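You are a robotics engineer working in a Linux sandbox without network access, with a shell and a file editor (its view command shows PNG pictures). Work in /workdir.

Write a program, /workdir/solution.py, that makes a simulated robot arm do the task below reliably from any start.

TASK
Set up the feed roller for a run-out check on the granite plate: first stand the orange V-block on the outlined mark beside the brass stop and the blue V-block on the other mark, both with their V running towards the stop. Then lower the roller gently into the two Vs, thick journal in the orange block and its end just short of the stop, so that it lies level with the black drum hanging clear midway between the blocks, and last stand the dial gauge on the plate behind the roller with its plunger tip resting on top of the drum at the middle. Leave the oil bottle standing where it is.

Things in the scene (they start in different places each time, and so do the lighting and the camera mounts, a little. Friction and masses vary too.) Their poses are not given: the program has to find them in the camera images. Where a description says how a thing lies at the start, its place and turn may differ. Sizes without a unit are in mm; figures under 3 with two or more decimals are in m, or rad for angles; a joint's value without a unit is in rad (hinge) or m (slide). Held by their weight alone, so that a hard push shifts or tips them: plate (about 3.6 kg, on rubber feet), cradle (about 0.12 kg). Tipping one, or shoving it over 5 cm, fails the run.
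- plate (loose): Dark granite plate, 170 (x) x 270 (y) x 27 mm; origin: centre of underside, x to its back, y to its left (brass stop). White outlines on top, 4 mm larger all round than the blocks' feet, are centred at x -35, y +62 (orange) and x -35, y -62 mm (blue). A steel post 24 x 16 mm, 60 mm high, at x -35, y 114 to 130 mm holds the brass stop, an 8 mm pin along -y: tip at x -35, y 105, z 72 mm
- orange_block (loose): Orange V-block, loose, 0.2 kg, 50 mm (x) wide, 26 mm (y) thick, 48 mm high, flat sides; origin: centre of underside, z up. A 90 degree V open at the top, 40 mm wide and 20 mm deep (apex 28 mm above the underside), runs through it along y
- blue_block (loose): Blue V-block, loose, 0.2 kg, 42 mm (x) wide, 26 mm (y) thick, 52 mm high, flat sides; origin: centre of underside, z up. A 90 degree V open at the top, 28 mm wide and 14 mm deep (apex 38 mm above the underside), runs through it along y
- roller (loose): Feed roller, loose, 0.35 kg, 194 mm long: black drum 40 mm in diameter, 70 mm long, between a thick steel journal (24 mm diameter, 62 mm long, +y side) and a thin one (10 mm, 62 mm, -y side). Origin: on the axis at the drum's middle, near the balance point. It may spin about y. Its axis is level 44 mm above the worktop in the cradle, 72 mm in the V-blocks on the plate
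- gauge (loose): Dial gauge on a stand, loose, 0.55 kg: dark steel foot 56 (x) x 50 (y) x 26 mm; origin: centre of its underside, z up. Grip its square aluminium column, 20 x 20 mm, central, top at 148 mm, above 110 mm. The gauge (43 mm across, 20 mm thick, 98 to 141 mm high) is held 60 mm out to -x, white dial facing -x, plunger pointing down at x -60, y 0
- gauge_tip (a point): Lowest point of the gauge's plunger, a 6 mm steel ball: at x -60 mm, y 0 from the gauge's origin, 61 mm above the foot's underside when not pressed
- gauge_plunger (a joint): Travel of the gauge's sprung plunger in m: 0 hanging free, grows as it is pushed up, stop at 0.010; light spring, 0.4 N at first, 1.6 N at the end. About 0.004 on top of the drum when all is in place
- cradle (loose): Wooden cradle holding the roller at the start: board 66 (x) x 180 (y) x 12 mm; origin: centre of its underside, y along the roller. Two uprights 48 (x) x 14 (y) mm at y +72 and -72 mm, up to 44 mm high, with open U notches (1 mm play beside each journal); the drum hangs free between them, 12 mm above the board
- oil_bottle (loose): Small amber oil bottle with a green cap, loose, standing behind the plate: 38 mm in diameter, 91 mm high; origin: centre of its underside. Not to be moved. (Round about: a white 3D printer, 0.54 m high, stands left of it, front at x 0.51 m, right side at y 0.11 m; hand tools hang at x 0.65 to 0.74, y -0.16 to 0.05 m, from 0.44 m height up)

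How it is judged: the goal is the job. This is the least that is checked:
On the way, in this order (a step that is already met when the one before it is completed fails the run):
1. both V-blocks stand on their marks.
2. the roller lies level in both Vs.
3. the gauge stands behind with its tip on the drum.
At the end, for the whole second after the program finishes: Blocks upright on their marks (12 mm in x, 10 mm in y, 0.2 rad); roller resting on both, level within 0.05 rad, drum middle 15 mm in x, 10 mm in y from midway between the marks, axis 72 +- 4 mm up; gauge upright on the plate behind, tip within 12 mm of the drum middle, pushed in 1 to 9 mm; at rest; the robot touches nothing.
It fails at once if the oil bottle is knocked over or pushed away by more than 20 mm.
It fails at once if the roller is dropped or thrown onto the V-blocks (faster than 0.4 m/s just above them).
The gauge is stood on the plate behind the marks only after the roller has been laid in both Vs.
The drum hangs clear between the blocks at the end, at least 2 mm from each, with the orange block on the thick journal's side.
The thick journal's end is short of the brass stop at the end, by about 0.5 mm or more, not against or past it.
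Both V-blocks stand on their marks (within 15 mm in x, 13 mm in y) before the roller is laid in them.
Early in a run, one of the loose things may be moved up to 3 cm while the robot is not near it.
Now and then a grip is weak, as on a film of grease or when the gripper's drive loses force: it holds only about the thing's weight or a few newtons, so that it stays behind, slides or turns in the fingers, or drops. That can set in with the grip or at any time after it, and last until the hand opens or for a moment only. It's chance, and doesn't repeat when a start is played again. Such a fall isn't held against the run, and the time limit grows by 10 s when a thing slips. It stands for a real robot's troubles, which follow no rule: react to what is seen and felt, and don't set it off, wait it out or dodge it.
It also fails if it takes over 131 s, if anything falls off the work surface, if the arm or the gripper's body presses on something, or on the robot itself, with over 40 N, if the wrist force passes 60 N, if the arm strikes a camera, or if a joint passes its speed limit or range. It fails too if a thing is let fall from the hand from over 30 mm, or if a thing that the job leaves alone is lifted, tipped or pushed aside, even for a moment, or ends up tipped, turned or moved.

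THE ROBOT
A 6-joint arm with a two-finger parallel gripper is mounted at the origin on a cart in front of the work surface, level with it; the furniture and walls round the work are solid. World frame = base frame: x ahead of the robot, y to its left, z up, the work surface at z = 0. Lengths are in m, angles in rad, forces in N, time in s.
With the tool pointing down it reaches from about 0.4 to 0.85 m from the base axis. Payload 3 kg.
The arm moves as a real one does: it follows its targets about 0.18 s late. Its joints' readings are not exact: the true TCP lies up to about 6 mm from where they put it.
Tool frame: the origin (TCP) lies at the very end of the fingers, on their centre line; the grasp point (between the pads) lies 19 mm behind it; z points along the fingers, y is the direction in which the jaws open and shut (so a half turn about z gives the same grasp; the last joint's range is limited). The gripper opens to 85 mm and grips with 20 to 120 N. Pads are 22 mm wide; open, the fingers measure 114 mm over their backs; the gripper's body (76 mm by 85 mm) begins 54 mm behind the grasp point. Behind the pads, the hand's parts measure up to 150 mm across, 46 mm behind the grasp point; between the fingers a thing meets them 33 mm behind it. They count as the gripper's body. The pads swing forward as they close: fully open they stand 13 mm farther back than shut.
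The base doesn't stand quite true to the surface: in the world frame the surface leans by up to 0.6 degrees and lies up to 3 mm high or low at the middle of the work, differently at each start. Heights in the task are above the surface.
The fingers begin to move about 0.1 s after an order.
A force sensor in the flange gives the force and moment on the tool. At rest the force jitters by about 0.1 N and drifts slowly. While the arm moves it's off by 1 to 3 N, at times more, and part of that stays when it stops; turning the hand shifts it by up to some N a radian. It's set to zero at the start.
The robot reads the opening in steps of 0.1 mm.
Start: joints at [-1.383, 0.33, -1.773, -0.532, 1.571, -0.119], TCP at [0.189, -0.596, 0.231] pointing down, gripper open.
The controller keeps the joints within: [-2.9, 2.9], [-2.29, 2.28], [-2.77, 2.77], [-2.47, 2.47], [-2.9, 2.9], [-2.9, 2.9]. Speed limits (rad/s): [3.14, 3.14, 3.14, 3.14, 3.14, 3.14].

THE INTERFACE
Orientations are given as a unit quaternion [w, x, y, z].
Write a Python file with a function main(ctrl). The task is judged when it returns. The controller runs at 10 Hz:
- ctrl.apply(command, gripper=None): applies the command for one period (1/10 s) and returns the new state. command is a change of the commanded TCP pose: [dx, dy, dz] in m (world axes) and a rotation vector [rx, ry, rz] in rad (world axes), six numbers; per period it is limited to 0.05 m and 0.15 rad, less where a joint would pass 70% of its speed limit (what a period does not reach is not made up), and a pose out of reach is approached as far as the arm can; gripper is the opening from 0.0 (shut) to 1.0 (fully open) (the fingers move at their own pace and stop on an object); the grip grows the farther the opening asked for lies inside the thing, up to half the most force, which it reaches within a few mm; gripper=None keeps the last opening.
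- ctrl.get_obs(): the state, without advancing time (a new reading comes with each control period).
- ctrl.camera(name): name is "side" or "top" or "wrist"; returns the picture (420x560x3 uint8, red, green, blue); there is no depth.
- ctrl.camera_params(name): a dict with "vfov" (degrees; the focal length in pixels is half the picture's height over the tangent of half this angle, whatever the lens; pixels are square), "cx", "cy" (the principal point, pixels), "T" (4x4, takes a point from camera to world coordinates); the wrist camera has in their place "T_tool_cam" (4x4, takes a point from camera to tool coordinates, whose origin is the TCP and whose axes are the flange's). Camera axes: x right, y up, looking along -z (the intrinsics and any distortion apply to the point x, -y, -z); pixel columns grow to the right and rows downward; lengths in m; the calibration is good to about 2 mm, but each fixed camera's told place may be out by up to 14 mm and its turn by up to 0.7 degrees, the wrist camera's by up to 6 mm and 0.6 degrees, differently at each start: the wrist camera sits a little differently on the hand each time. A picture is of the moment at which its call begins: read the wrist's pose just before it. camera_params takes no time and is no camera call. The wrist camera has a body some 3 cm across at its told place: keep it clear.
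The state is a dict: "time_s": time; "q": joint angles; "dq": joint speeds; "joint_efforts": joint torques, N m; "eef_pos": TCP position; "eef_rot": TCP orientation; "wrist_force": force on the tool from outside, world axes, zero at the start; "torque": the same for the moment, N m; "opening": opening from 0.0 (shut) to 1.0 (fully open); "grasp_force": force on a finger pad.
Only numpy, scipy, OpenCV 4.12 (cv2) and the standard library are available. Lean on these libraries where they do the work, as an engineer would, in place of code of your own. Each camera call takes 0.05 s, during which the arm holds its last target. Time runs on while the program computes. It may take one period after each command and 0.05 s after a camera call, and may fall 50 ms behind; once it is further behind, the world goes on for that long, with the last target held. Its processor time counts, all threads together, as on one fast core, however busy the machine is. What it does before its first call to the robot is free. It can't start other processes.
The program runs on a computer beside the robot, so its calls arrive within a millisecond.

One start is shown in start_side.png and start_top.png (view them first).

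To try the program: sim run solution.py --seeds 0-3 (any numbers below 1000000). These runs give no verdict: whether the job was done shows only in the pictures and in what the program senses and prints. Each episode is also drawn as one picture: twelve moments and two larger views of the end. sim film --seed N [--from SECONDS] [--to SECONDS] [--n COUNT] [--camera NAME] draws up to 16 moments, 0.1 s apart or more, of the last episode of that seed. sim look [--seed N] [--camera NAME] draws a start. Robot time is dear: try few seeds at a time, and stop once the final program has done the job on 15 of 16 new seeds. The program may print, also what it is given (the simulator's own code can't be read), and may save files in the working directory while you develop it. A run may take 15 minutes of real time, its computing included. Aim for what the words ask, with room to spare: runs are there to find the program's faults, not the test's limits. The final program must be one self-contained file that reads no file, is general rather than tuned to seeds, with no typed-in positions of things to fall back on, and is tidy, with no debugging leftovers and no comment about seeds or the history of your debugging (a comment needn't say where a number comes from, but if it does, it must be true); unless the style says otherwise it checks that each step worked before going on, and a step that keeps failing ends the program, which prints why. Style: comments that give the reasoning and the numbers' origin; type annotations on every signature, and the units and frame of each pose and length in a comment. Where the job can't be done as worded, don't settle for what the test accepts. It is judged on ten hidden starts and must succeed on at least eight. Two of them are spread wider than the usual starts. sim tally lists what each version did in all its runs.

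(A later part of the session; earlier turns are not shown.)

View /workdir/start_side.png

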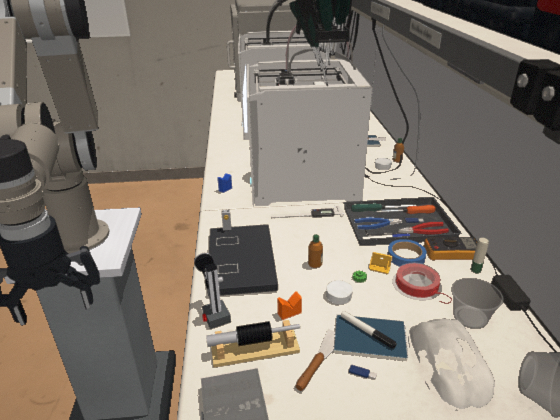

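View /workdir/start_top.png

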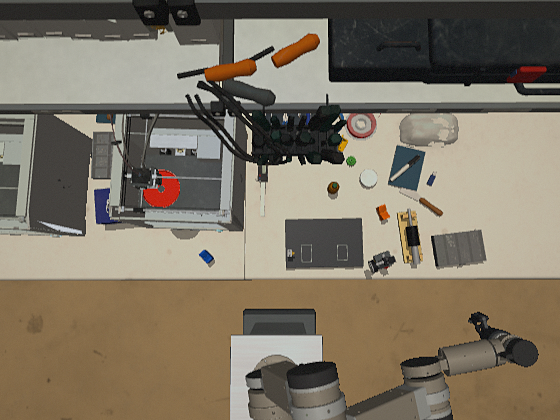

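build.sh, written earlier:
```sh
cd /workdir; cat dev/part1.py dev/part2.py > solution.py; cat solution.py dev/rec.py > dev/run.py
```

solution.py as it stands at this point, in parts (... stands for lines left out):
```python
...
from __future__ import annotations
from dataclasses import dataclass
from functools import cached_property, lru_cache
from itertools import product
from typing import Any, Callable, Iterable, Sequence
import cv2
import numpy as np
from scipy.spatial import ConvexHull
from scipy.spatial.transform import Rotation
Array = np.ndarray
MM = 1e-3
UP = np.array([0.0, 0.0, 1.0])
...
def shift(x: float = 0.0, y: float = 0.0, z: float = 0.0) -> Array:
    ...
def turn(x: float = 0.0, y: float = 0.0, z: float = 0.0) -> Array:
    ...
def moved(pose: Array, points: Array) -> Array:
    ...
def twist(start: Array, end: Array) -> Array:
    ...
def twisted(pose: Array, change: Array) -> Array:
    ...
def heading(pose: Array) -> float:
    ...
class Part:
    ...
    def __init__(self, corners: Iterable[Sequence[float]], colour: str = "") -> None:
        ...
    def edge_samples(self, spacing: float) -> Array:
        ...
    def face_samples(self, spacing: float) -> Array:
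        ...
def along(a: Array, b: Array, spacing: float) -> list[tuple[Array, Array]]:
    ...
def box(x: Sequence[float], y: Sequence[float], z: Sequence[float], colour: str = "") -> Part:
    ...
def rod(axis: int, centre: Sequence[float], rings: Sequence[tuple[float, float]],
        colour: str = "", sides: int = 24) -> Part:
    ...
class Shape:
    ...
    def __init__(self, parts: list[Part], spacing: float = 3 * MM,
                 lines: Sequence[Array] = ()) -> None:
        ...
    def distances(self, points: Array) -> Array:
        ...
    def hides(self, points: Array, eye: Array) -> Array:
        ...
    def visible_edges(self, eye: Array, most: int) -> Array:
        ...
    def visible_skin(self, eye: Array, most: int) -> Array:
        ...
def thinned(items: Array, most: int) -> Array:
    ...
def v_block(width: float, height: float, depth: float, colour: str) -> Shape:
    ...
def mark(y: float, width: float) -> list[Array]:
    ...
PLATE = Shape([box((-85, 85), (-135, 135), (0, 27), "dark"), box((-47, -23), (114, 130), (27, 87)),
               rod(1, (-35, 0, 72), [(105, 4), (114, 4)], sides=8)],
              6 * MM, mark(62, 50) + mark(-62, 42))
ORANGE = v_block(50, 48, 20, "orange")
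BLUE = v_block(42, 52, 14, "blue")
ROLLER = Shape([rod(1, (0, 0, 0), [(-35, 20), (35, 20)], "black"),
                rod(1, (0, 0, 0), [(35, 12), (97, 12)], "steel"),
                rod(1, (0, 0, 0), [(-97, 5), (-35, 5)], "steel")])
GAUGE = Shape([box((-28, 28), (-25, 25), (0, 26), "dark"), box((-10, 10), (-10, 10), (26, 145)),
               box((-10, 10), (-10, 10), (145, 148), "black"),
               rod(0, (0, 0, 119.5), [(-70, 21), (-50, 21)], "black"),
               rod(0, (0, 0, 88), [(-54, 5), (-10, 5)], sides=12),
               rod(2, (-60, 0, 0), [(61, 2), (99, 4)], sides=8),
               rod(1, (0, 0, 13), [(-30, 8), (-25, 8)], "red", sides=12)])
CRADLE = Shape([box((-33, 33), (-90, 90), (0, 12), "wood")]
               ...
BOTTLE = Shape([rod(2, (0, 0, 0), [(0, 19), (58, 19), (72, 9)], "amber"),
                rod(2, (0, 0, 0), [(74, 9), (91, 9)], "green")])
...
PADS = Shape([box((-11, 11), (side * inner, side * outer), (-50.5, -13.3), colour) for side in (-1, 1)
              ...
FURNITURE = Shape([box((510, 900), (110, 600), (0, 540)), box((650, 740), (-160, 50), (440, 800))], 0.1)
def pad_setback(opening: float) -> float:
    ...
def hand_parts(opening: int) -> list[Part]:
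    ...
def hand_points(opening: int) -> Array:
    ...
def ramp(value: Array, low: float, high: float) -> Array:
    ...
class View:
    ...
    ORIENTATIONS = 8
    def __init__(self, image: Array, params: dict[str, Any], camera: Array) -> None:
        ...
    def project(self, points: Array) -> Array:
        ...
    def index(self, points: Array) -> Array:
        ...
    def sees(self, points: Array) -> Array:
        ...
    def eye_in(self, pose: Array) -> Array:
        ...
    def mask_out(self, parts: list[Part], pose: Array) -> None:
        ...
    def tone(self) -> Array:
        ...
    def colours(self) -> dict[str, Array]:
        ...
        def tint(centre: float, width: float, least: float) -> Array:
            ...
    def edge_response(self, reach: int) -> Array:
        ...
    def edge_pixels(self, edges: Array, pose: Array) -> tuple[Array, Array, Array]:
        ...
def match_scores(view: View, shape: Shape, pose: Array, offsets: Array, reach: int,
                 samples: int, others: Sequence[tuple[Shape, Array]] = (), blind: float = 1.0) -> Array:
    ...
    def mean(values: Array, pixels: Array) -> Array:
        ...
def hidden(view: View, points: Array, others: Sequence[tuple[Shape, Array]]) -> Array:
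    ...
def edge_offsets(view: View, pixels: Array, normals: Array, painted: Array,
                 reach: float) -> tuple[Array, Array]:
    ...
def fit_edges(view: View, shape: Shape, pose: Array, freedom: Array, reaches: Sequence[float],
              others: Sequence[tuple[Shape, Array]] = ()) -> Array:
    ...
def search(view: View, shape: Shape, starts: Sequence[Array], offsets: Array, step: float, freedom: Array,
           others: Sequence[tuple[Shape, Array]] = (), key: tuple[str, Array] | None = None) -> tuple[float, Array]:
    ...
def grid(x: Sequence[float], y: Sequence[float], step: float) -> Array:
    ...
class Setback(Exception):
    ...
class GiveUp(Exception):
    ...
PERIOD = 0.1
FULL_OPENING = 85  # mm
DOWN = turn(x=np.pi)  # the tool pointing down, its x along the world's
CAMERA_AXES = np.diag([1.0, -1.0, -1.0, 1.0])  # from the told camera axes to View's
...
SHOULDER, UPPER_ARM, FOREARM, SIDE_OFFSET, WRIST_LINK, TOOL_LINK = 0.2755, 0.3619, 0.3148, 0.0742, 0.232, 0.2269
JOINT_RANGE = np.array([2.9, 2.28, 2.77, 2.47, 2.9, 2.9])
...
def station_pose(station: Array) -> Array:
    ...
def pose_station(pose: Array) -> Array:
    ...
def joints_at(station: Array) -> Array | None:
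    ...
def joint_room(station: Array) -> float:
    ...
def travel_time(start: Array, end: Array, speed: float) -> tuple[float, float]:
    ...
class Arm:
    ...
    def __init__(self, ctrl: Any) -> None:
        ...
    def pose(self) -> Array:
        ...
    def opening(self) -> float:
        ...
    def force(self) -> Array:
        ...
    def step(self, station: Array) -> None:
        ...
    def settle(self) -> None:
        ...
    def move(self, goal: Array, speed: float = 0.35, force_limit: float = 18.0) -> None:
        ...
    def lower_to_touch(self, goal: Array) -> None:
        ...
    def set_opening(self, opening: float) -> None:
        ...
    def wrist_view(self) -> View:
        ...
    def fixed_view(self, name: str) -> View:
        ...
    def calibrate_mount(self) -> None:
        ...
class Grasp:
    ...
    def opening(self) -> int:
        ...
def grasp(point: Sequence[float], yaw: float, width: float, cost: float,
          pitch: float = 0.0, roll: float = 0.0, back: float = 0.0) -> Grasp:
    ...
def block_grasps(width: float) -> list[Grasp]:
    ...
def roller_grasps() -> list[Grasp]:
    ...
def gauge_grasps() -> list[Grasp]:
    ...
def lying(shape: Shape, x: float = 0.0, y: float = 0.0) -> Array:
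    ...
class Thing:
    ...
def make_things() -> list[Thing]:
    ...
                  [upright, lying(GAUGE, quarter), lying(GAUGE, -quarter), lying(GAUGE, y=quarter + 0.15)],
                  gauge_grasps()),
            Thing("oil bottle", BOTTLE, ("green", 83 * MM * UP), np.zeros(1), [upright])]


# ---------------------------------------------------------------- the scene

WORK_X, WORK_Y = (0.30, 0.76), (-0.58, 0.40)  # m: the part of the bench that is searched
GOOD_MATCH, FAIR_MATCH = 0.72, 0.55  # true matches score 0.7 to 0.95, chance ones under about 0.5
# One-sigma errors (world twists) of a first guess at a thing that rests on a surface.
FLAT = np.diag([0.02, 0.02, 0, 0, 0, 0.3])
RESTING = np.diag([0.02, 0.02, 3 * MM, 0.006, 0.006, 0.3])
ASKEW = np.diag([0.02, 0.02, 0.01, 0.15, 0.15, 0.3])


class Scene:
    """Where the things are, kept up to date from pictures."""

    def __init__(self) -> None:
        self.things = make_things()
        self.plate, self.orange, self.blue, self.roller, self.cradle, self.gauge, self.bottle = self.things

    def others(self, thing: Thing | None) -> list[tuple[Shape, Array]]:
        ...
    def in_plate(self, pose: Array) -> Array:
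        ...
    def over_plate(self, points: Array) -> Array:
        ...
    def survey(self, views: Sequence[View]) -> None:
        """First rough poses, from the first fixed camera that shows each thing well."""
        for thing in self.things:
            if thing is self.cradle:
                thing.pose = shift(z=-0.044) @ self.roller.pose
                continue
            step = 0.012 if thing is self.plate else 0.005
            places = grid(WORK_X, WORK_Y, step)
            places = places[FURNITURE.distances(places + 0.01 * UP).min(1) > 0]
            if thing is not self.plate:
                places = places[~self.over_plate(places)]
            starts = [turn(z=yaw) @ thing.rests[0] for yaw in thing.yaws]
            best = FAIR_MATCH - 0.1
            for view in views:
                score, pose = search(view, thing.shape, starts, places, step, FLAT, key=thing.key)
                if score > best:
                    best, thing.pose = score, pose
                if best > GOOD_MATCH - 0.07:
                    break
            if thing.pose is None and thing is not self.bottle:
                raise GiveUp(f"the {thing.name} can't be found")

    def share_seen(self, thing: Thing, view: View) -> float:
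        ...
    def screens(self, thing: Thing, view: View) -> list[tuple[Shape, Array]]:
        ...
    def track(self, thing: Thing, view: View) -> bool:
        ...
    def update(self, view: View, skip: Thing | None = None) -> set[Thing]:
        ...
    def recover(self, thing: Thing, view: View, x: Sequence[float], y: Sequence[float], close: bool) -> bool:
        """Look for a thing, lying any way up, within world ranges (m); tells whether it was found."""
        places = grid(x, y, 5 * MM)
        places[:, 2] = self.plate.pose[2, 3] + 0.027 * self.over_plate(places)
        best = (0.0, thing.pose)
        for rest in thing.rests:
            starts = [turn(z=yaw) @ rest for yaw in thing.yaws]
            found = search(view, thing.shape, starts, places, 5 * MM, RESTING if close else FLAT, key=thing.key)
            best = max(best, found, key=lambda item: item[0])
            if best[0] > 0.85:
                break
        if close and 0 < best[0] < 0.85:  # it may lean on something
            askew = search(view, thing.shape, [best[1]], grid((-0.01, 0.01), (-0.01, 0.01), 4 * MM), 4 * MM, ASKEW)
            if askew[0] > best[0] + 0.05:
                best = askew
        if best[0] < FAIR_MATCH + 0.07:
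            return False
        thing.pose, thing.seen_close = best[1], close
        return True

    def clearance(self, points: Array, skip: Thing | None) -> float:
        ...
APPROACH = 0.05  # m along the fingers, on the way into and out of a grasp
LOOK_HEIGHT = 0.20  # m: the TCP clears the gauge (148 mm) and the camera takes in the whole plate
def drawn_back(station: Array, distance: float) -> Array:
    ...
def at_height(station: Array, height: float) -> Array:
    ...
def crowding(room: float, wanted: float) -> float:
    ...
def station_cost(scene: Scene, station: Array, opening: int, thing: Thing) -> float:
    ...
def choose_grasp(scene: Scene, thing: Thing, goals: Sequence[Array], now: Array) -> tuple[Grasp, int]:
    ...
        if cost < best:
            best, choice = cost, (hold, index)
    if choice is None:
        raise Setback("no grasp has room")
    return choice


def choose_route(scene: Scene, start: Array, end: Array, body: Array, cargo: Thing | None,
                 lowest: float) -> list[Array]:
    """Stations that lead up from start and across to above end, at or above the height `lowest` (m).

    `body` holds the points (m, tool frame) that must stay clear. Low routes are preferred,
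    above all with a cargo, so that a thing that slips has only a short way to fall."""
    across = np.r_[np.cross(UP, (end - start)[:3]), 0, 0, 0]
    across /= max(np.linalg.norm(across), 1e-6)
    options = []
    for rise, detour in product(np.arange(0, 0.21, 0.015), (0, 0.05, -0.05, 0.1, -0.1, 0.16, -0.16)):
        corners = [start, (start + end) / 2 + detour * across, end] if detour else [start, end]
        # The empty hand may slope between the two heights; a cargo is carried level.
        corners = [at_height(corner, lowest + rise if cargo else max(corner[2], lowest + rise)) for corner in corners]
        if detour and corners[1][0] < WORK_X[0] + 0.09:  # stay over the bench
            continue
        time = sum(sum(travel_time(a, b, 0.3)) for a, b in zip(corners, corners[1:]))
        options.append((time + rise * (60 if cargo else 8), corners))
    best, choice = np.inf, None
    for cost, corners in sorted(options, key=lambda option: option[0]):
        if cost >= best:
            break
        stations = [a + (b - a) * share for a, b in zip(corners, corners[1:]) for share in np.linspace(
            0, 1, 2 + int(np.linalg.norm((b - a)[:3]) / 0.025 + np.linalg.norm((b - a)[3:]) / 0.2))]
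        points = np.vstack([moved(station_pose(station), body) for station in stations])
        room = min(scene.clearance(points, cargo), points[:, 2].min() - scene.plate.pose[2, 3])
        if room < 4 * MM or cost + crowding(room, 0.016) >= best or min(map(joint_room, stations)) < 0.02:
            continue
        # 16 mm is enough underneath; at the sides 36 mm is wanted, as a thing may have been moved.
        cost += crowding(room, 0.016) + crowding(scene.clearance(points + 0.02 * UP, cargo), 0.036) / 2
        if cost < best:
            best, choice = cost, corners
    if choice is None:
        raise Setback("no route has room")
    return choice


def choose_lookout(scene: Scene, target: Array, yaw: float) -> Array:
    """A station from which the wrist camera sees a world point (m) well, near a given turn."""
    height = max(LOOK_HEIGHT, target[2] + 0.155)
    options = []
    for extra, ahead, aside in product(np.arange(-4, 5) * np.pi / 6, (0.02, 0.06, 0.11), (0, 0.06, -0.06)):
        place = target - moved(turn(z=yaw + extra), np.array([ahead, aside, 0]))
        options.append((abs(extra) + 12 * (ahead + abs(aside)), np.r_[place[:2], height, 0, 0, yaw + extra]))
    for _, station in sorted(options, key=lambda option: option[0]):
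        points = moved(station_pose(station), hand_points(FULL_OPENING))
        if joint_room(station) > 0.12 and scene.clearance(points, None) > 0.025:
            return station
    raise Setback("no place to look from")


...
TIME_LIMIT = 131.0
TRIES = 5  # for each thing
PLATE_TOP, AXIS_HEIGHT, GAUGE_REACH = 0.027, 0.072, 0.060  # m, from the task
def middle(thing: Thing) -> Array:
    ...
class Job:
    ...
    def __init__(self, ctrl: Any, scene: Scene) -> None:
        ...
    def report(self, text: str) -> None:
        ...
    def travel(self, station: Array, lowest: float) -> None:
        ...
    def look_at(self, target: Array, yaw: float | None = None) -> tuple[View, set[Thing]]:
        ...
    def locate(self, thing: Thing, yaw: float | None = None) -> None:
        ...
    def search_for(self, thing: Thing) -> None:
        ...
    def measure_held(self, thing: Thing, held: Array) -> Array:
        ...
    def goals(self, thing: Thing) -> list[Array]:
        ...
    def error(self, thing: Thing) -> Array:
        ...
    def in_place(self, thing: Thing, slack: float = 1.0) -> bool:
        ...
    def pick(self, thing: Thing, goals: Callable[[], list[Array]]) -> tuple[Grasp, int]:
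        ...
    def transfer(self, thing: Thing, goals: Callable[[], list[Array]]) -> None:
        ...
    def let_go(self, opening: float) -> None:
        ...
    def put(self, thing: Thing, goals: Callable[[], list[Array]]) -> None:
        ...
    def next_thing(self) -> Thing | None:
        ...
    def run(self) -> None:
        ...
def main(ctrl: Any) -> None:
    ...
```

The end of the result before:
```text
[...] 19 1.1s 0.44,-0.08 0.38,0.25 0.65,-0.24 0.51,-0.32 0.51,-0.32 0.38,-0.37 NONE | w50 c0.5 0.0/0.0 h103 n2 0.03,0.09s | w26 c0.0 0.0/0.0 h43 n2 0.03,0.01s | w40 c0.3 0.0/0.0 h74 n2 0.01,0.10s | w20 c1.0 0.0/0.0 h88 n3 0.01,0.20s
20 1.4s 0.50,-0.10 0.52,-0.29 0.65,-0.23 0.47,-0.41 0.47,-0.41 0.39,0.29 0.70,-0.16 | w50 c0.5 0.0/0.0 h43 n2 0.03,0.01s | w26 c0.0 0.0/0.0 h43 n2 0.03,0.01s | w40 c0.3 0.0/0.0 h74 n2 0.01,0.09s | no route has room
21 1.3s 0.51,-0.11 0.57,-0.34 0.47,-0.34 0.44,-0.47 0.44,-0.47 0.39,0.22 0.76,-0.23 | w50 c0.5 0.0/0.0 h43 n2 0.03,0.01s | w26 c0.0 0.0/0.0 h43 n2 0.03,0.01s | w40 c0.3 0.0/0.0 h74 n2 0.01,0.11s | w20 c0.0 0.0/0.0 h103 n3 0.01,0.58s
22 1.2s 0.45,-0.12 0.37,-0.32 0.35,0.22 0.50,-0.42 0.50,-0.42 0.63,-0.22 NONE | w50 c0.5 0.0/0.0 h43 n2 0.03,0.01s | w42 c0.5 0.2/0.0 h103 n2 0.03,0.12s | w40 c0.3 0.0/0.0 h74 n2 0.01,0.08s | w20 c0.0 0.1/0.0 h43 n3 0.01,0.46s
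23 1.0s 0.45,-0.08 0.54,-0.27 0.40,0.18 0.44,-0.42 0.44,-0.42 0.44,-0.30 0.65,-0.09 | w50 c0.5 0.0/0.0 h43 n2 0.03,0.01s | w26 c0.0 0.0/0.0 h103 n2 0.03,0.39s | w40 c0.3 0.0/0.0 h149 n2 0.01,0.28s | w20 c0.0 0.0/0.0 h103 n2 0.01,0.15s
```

```bash
cd /workdir; cat > dev/ed.py <<'E'
class Ed:
    def __init__(s,f): s.f=f; s.t=open(f).read()
    def rep(s,a,b):
        assert s.t.count(a)==1,(s.t.count(a),a)
        s.t=s.t.replace(a,b)
    def between(s,a,b,new):
        i=s.t.index(a);j=s.t.index(b,i); s.t=s.t[:i]+new+s.t[j:]
    def save(s): open(s.f,'w').write(s.t)
E
python3 - <<'E'
import sys;sys.path.insert(0,'dev')
from ed import Ed
e=Ed('dev/part2.py')
e.between('def choose_route(','def choose_lookout','''class HeightMap:
    """The top of whatever stands on each cell of the bench, widened by each of several margins."""

    CELL, CORNER, CELLS = 3 * MM, np.array([0.1, -0.85]), (280, 470)
    MARGINS = (2, 5, 8, 11)  # cells: from 6 mm, for things just seen, to 33 mm, for things that may have moved

    def __init__(self, scene: Scene, skip: Thing | None) -> None:
        tops = np.full(self.CELLS, scene.plate.pose[2, 3], np.float32)
        solids = [moved(pose, part.corners) for shape, pose in scene.others(skip) for part in shape.parts]
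        for corners in sorted(solids, key=lambda solid: solid[:, 2].max()):
            outline = cv2.convexHull(np.ascontiguousarray(self.cells(corners)[:, ::-1]))
            cv2.fillConvexPoly(tops, outline, float(corners[:, 2].max()))
        self.layers = np.array([cv2.dilate(tops, cv2.getStructuringElement(cv2.MORPH_ELLIPSE, (2 * margin + 1,) * 2))
                                for margin in self.MARGINS])

    def cells(self, points: Array) -> Array:
        """Row and column of world points."""
        return np.clip((points[..., :2] - self.CORNER) / self.CELL + 0.5, 0, np.subtract(self.CELLS, 1)).astype(np.int32)

    def lift_needed(self, points: Array, layer: Array) -> float:
        """How far (m) world points (stations, n, 3) must rise to clear the given layer at each station."""
        cells = self.cells(points)
        return float((self.layers[layer[:, None], cells[..., 0], cells[..., 1]] - points[..., 2]).max())


def span(start: Array, end: Array) -> Array:
    """About how far the hand's outer parts move between stations, m."""
    change = end - start
    return np.linalg.norm(change[..., :3], axis=-1) + 0.1 * np.linalg.norm(change[..., 3:], axis=-1)


def choose_route(scene: Scene, start: Array, end: Array, body: Array, cargo: Thing | None,
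                 lowest: float) -> list[Array]:
    """Stations that lead up from start and across to above end, at or above the height `lowest` (m).

    `body` holds the points (m, tool frame) that must stay clear. Low routes are preferred,
    above all with a cargo, so that a thing that slips has only a short way to fall."""
    heights = HeightMap(scene, cargo)
    first, last = at_height(start, 0), at_height(end, 0)
    across = np.r_[np.cross(UP, (last - first)[:3]), 0, 0, 0]
    across /= max(np.linalg.norm(across), 1e-6)
    plans = [[first, last]]
    for share, detour, turned in product((0.3, 0.5, 0.75), (0, 0.04, -0.04, 0.08, -0.08, 0.14, -0.14), (0, 0.5, 1)):
        via = first + (last - first) * np.repeat([share, turned], 3) + detour * across
        if via[0] > WORK_X[0] + 0.07:  # stay over the bench
            plans.append([first, via, last])
    timed = [(sum(sum(travel_time(a, b, 0.3)) for a, b in zip(plan, plan[1:])), plan) for plan in plans]
    best, choice = np.inf, None
    for cost, plan in sorted(timed, key=lambda option: option[0]):
        if cost >= best:
            break
        stations = np.vstack([np.linspace(a, b, 2 + int(span(a, b) / 0.02)) for a, b in zip(plan, plan[1:])])
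        points = np.array([moved(station_pose(station), body) for station in stations])
        from_ends = np.minimum(span(first, stations), span(stations, last))
        layer = np.minimum(from_ends / 0.04, len(heights.MARGINS) - 1).astype(int)
        level = max(lowest, heights.lift_needed(points, layer) + (0.015 if cargo else 0.025))
        cost += (level - lowest) * (50 if cargo else 8)
        if cost >= best:
            continue
        # The empty hand may slope down to that level or up from it; a cargo is carried level.
        sides = (level, level) if cargo else (max(level, start[2]), max(level, end[2]))
        rooms = [FURNITURE.distances(cloud + max(sides) * UP).min() for cloud in points]
        if min(rooms) < 8 * MM or min(joint_room(at_height(station, level)) for station in stations) < 0.02:
            continue
        cost += np.mean([crowding(room, 0.04) for room in rooms]) + crowding(min(rooms), 0.025)
        if cost < best:
            levels = [sides[0]] + [np.mean(sides)] * (len(plan) - 2) + [sides[1]]
            best, choice = cost, [at_height(corner, height) for corner, height in zip(plan, levels)]
    if choice is None:
        raise Setback("no route has room")
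    return choice


''')
e.rep('''                score, pose = search(view, thing.shape, starts, places, step, FLAT, key=thing.key)
''','''                score, pose = search(view, thing.shape, starts, in_sight(view, places), step, FLAT, key=thing.key)
''')
e.rep('''            places = places[FURNITURE.distances(places + 0.01 * UP).min(1) > 0]
''','')
e.rep('''        places = grid(x, y, 5 * MM)
''','''        places = in_sight(view, grid(x, y, 5 * MM))
''')
e.rep('''class Scene:
''','''def in_sight(view: View, places: Array) -> Array:
    """Those of the places on the bench (m, world) that the furniture neither covers nor hides."""
    return places[~FURNITURE.hides(places + 0.02 * UP, view.camera[:3, 3])]


class Scene:
''')
e.rep('(0.30, 0.76), (-0.58, 0.40)','(0.30, 0.74), (-0.58, 0.40)')
e.save()
E
sh dev/build.sh; OMP_NUM_THREADS=1 python3 dev/t4.py
```

```text
0.00021301837846671168 886
0 1.1s 0.47,-0.09 0.39,-0.30 0.37,0.26 0.44,-0.42 0.44,-0.42 0.57,-0.30 0.65,-0.16 | w50 c0.5 0.0/0.0 h43 n2 0.06,0.01s | w26 c0.0 0.0/0.0 h90 n3 0.04,0.14s | w40 c0.3 0.0/0.0 h70 n2 0.01,0.10s | w20 c0.0 0.0/0.0 h46 n2 0.02,0.01s
1 1.1s 0.46,-0.08 0.41,0.16 0.63,-0.25 0.51,-0.45 0.51,-0.45 0.47,-0.32 0.67,-0.19 | w50 c0.5 0.0/0.0 h102 n3 0.04,0.13s | w42 c0.5 0.0/0.0 h43 n2 0.04,0.01s | w40 c0.9 0.6/0.0 h139 n2 0.01,0.13s | w20 c0.0 0.0/0.0 h46 n3 0.01,0.07s
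2 1.0s 0.48,-0.08 0.42,-0.31 0.52,-0.29 0.49,-0.41 0.49,-0.41 0.72,0.04 0.64,-0.20 | w50 c0.5 0.0/0.0 h43 n2 0.04,0.01s | w26 c0.0 0.0/0.0 h43 n2 0.03,0.01s | w40 c0.3 0.0/0.0 h70 n2 0.01,0.11s | no grasp has room
3 1.0s 0.48,-0.15 0.62,-0.30 0.55,-0.41 0.49,-0.47 0.49,-0.47 0.41,0.18 0.70,-0.23 | w50 c0.5 0.0/0.0 h43 n2 0.04,0.01s | w26 c0.0 0.0/0.0 h43 n2 0.03,0.01s | w40 c0.3 0.0/0.0 h70 n2 0.01,0.11s | w20 c0.0 0.0/0.0 h107 n3 0.01,0.18s
4 1.1s 0.45,-0.16 0.39,0.16 0.59,-0.27 0.45,-0.48 0.45,-0.48 0.46,-0.37 0.66,-0.22 | w50 c0.5 0.0/0.0 h102 n2 0.04,0.06s | w26 c0.0 0.0/0.0 h43 n2 0.04,0.01s | w40 c0.3 0.0/0.0 h139 n2 0.01,0.10s | w20 c0.0 0.0/0.0 h46 n3 0.01,0.07s
5 1.1s 0.54,-0.09 0.38,0.25 0.39,-0.24 0.47,-0.37 0.47,-0.37 0.60,-0.28 0.70,-0.20 | w50 c0.5 0.0/0.0 h76 n3 0.04,0.16s | w26 c0.0 0.0/0.0 h43 n2 0.03,0.01s | w40 c0.3 0.0/0.0 h70 n3 0.01,0.12s | w20 c0.0 0.0/0.0 h107 n3 0.01,0.18s
6 1.0s 0.49,-0.07 0.55,-0.37 0.62,-0.25 0.47,-0.46 0.47,-0.46 0.45,0.22 0.71,-0.22 | w50 c0.5 0.0/0.0 h43 n2 0.04,0.02s | w26 c0.0 0.0/0.0 h43 n2 0.03,0.01s | w40 c0.3 0.0/0.0 h70 n2 0.01,0.13s | w20 c2.0 10.6/0.0 h107 n3 0.03,0.22s
7 1.0s 0.50,-0.10 0.60,-0.29 0.49,-0.29 0.50,-0.45 0.50,-0.45 0.40,0.31 0.67,-0.11 | w50 c0.5 0.0/0.0 h43 n2 0.04,0.01s | w26 c0.0 0.0/0.0 h43 n2 0.03,0.01s | w40 c0.3 0.0/0.0 h70 n2 0.01,0.12s | w20 c0.0 0.0/0.0 h107 n3 0.01,0.30s
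8 1.0s 0.50,-0.12 0.38,-0.27 0.59,-0.39 0.48,-0.47 0.48,-0.47 0.43,0.25 0.66,-0.19 | w50 c0.5 0.0/0.0 h43 n2 0.03,0.01s | w26 c0.0 0.0/0.0 h43 n2 0.03,0.01s | w40 c0.3 0.0/0.0 h70 n2 0.01,0.11s | w20 c1.0 0.0/0.0 h107 n3 0.02,0.19s
9 1.0s 0.44,-0.08 0.38,-0.38 0.54,-0.36 0.45,-0.49 0.45,-0.49 0.41,0.20 0.66,-0.21 | w50 c0.5 0.0/1.0 h43 n2 0.05,0.01s | w42 c0.5 0.0/0.0 h43 n2 0.03,0.01s | w40 c0.3 0.0/0.1 h70 n2 0.01,0.11s | w20 c0.0 0.0/0.0 h107 n3 0.01,0.20s
10 1.0s 0.50,-0.06 0.44,-0.26 0.54,-0.28 0.44,-0.42 0.44,-0.42 0.37,0.25 0.66,-0.15 | w50 c0.5 0.0/0.0 h43 n2 0.03,0.01s | w26 c0.0 0.0/0.0 h43 n2 0.03,0.01s | w40 c0.3 0.0/0.0 h70 n2 0.01,0.11s | w20 c0.0 0.0/0.0 h107 n3 0.01,0.25s
11 1.2s 0.45,-0.10 0.52,-0.35 0.39,0.18 0.42,-0.46 0.42,-0.46 0.44,-0.30 0.59,-0.19 | w50 c0.5 0.0/0.0 h43 n3 0.03,0.05s | w26 c0.0 0.0/0.0 h102 n2 0.03,0.07s | w40 c0.3 0.0/0.0 h139 n2 0.01,0.10s | w20 c0.0 0.0/0.0 h46 n3 0.01,0.05s
12 1.0s 0.51,-0.11 0.39,0.20 0.59,-0.33 0.46,-0.45 0.46,-0.45 0.47,-0.32 0.69,-0.17 | w50 c0.5 0.0/0.0 h43 n3 0.04,0.09s | w26 c0.0 0.0/0.0 h43 n3 0.03,0.02s | w40 c1.5 3.1/0.0 h139 n2 0.02,0.12s | w20 c0.0 0.0/0.0 h46 n3 0.01,0.07s
13 1.0s 0.48,-0.11 0.57,-0.36 0.40,0.15 0.49,-0.45 0.49,-0.45 0.48,-0.33 0.65,-0.22 | w50 c1.7 0.0/0.0 h84 n3 0.05,0.10s | w26 c0.0 0.0/0.0 h102 n2 0.03,0.10s | w40 c0.3 0.0/0.0 h139 n2 0.01,0.11s | w20 c0.0 0.0/0.0 h46 n3 0.01,0.07s
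14 1.1s 0.47,-0.08 0.44,-0.33 0.53,-0.34 0.47,-0.47 0.47,-0.47 0.41,0.25 0.62,-0.12 | w50 c0.5 0.0/0.0 h43 n2 0.04,0.01s | w26 c0.0 0.0/0.0 h43 n2 0.03,0.01s | w40 c0.3 0.0/0.0 h70 n2 0.01,0.11s | w20 c0.0 0.0/0.0 h107 n3 0.01,0.17s
15 1.0s 0.48,-0.10 0.44,-0.30 0.44,0.23 0.50,-0.47 0.50,-0.47 0.63,-0.26 0.69,-0.21 | w50 c0.5 0.0/0.0 h43 n2 0.04,0.01s | no route has room | w40 c0.3 0.0/0.0 h70 n2 0.01,0.11s | w20 c0.0 0.0/0.0 h46 n3 0.01,0.03s
16 0.9s 0.53,-0.11 0.55,-0.39 0.66,-0.26 0.52,-0.31 0.52,-0.31 0.44,0.17 NONE | w50 c0.5 0.0/0.0 h79 n2 0.04,0.10s | w26 c0.0 0.0/0.0 h43 n2 0.03,0.01s | w40 c0.3 0.0/0.0 h70 n2 0.01,0.10s | w20 c2.0 0.0/0.0 h107 n3 0.02,0.38s
17 0.9s 0.50,-0.09 0.59,-0.38 0.38,0.20 0.50,-0.45 0.50,-0.45 0.45,-0.29 0.65,-0.18 | w50 c0.5 0.0/0.0 h47 n3 0.03,0.08s | w26 c0.0 0.0/0.0 h90 n3 0.03,0.09s | w40 c0.3 0.0/0.0 h70 n3 0.01,0.11s | w20 c0.0 0.0/0.0 h46 n3 0.01,0.06s
18 1.0s 0.48,-0.06 0.55,-0.40 0.41,0.24 0.47,-0.48 0.47,-0.48 0.45,-0.33 0.61,-0.20 | w50 c3.7 0.0/0.0 h106 n3 0.09,0.15s | w26 c0.0 0.0/0.0 h102 n3 0.03,0.19s | w40 c0.3 0.0/0.0 h139 n2 0.01,0.12s | w20 c1.0 0.0/0.0 h94 n3 0.01,0.12s
19 1.0s 0.44,-0.08 0.38,0.25 0.65,-0.24 0.51,-0.32 0.51,-0.32 0.38,-0.37 NONE | w50 c0.5 0.0/0.0 h102 n2 0.03,0.06s | w26 c0.0 0.0/0.0 h43 n2 0.03,0.01s | w40 c0.3 0.0/0.0 h70 n2 0.01,0.09s | w20 c1.0 0.0/0.0 h59 n3 0.01,0.11s
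20 1.3s 0.50,-0.10 0.52,-0.29 0.65,-0.23 0.47,-0.41 0.47,-0.41 0.39,0.29 0.70,-0.16 | w50 c0.5 0.0/0.0 h43 n2 0.04,0.01s | w26 c0.0 0.0/0.0 h43 n2 0.03,0.01s | w40 c0.3 0.0/0.0 h70 n2 0.01,0.11s | w20 c0.0 0.0/0.0 h107 n3 0.01,0.21s
21 1.2s 0.51,-0.11 0.57,-0.34 0.47,-0.34 0.44,-0.47 0.44,-0.47 0.39,0.22 NONE | w50 c0.5 0.0/0.0 h43 n2 0.03,0.01s | w26 c0.0 0.0/0.0 h43 n2 0.03,0.01s | w40 c0.3 0.0/0.0 h70 n2 0.01,0.11s | w20 c0.0 0.0/0.0 h107 n3 0.01,0.15s
22 1.2s 0.45,-0.12 0.37,-0.32 0.35,0.22 0.50,-0.42 0.50,-0.42 0.63,-0.22 NONE | w50 c0.5 0.0/0.0 h43 n2 0.03,0.01s | w42 c0.5 0.2/0.0 h102 n2 0.03,0.08s | w40 c0.3 0.0/0.0 h70 n2 0.01,0.10s | w20 c0.0 0.2/0.0 h46 n3 0.01,0.20s
23 1.1s 0.45,-0.08 0.54,-0.27 0.40,0.18 0.44,-0.42 0.44,-0.42 0.44,-0.30 0.65,-0.09 | w50 c0.5 0.0/0.0 h43 n2 0.04,0.01s | w26 c0.0 0.0/0.0 h102 n3 0.03,0.12s | w40 c0.3 0.0/0.0 h139 n2 0.01,0.09s | w20 c0.0 0.0/0.0 h46 n3 0.01,0.05s
```

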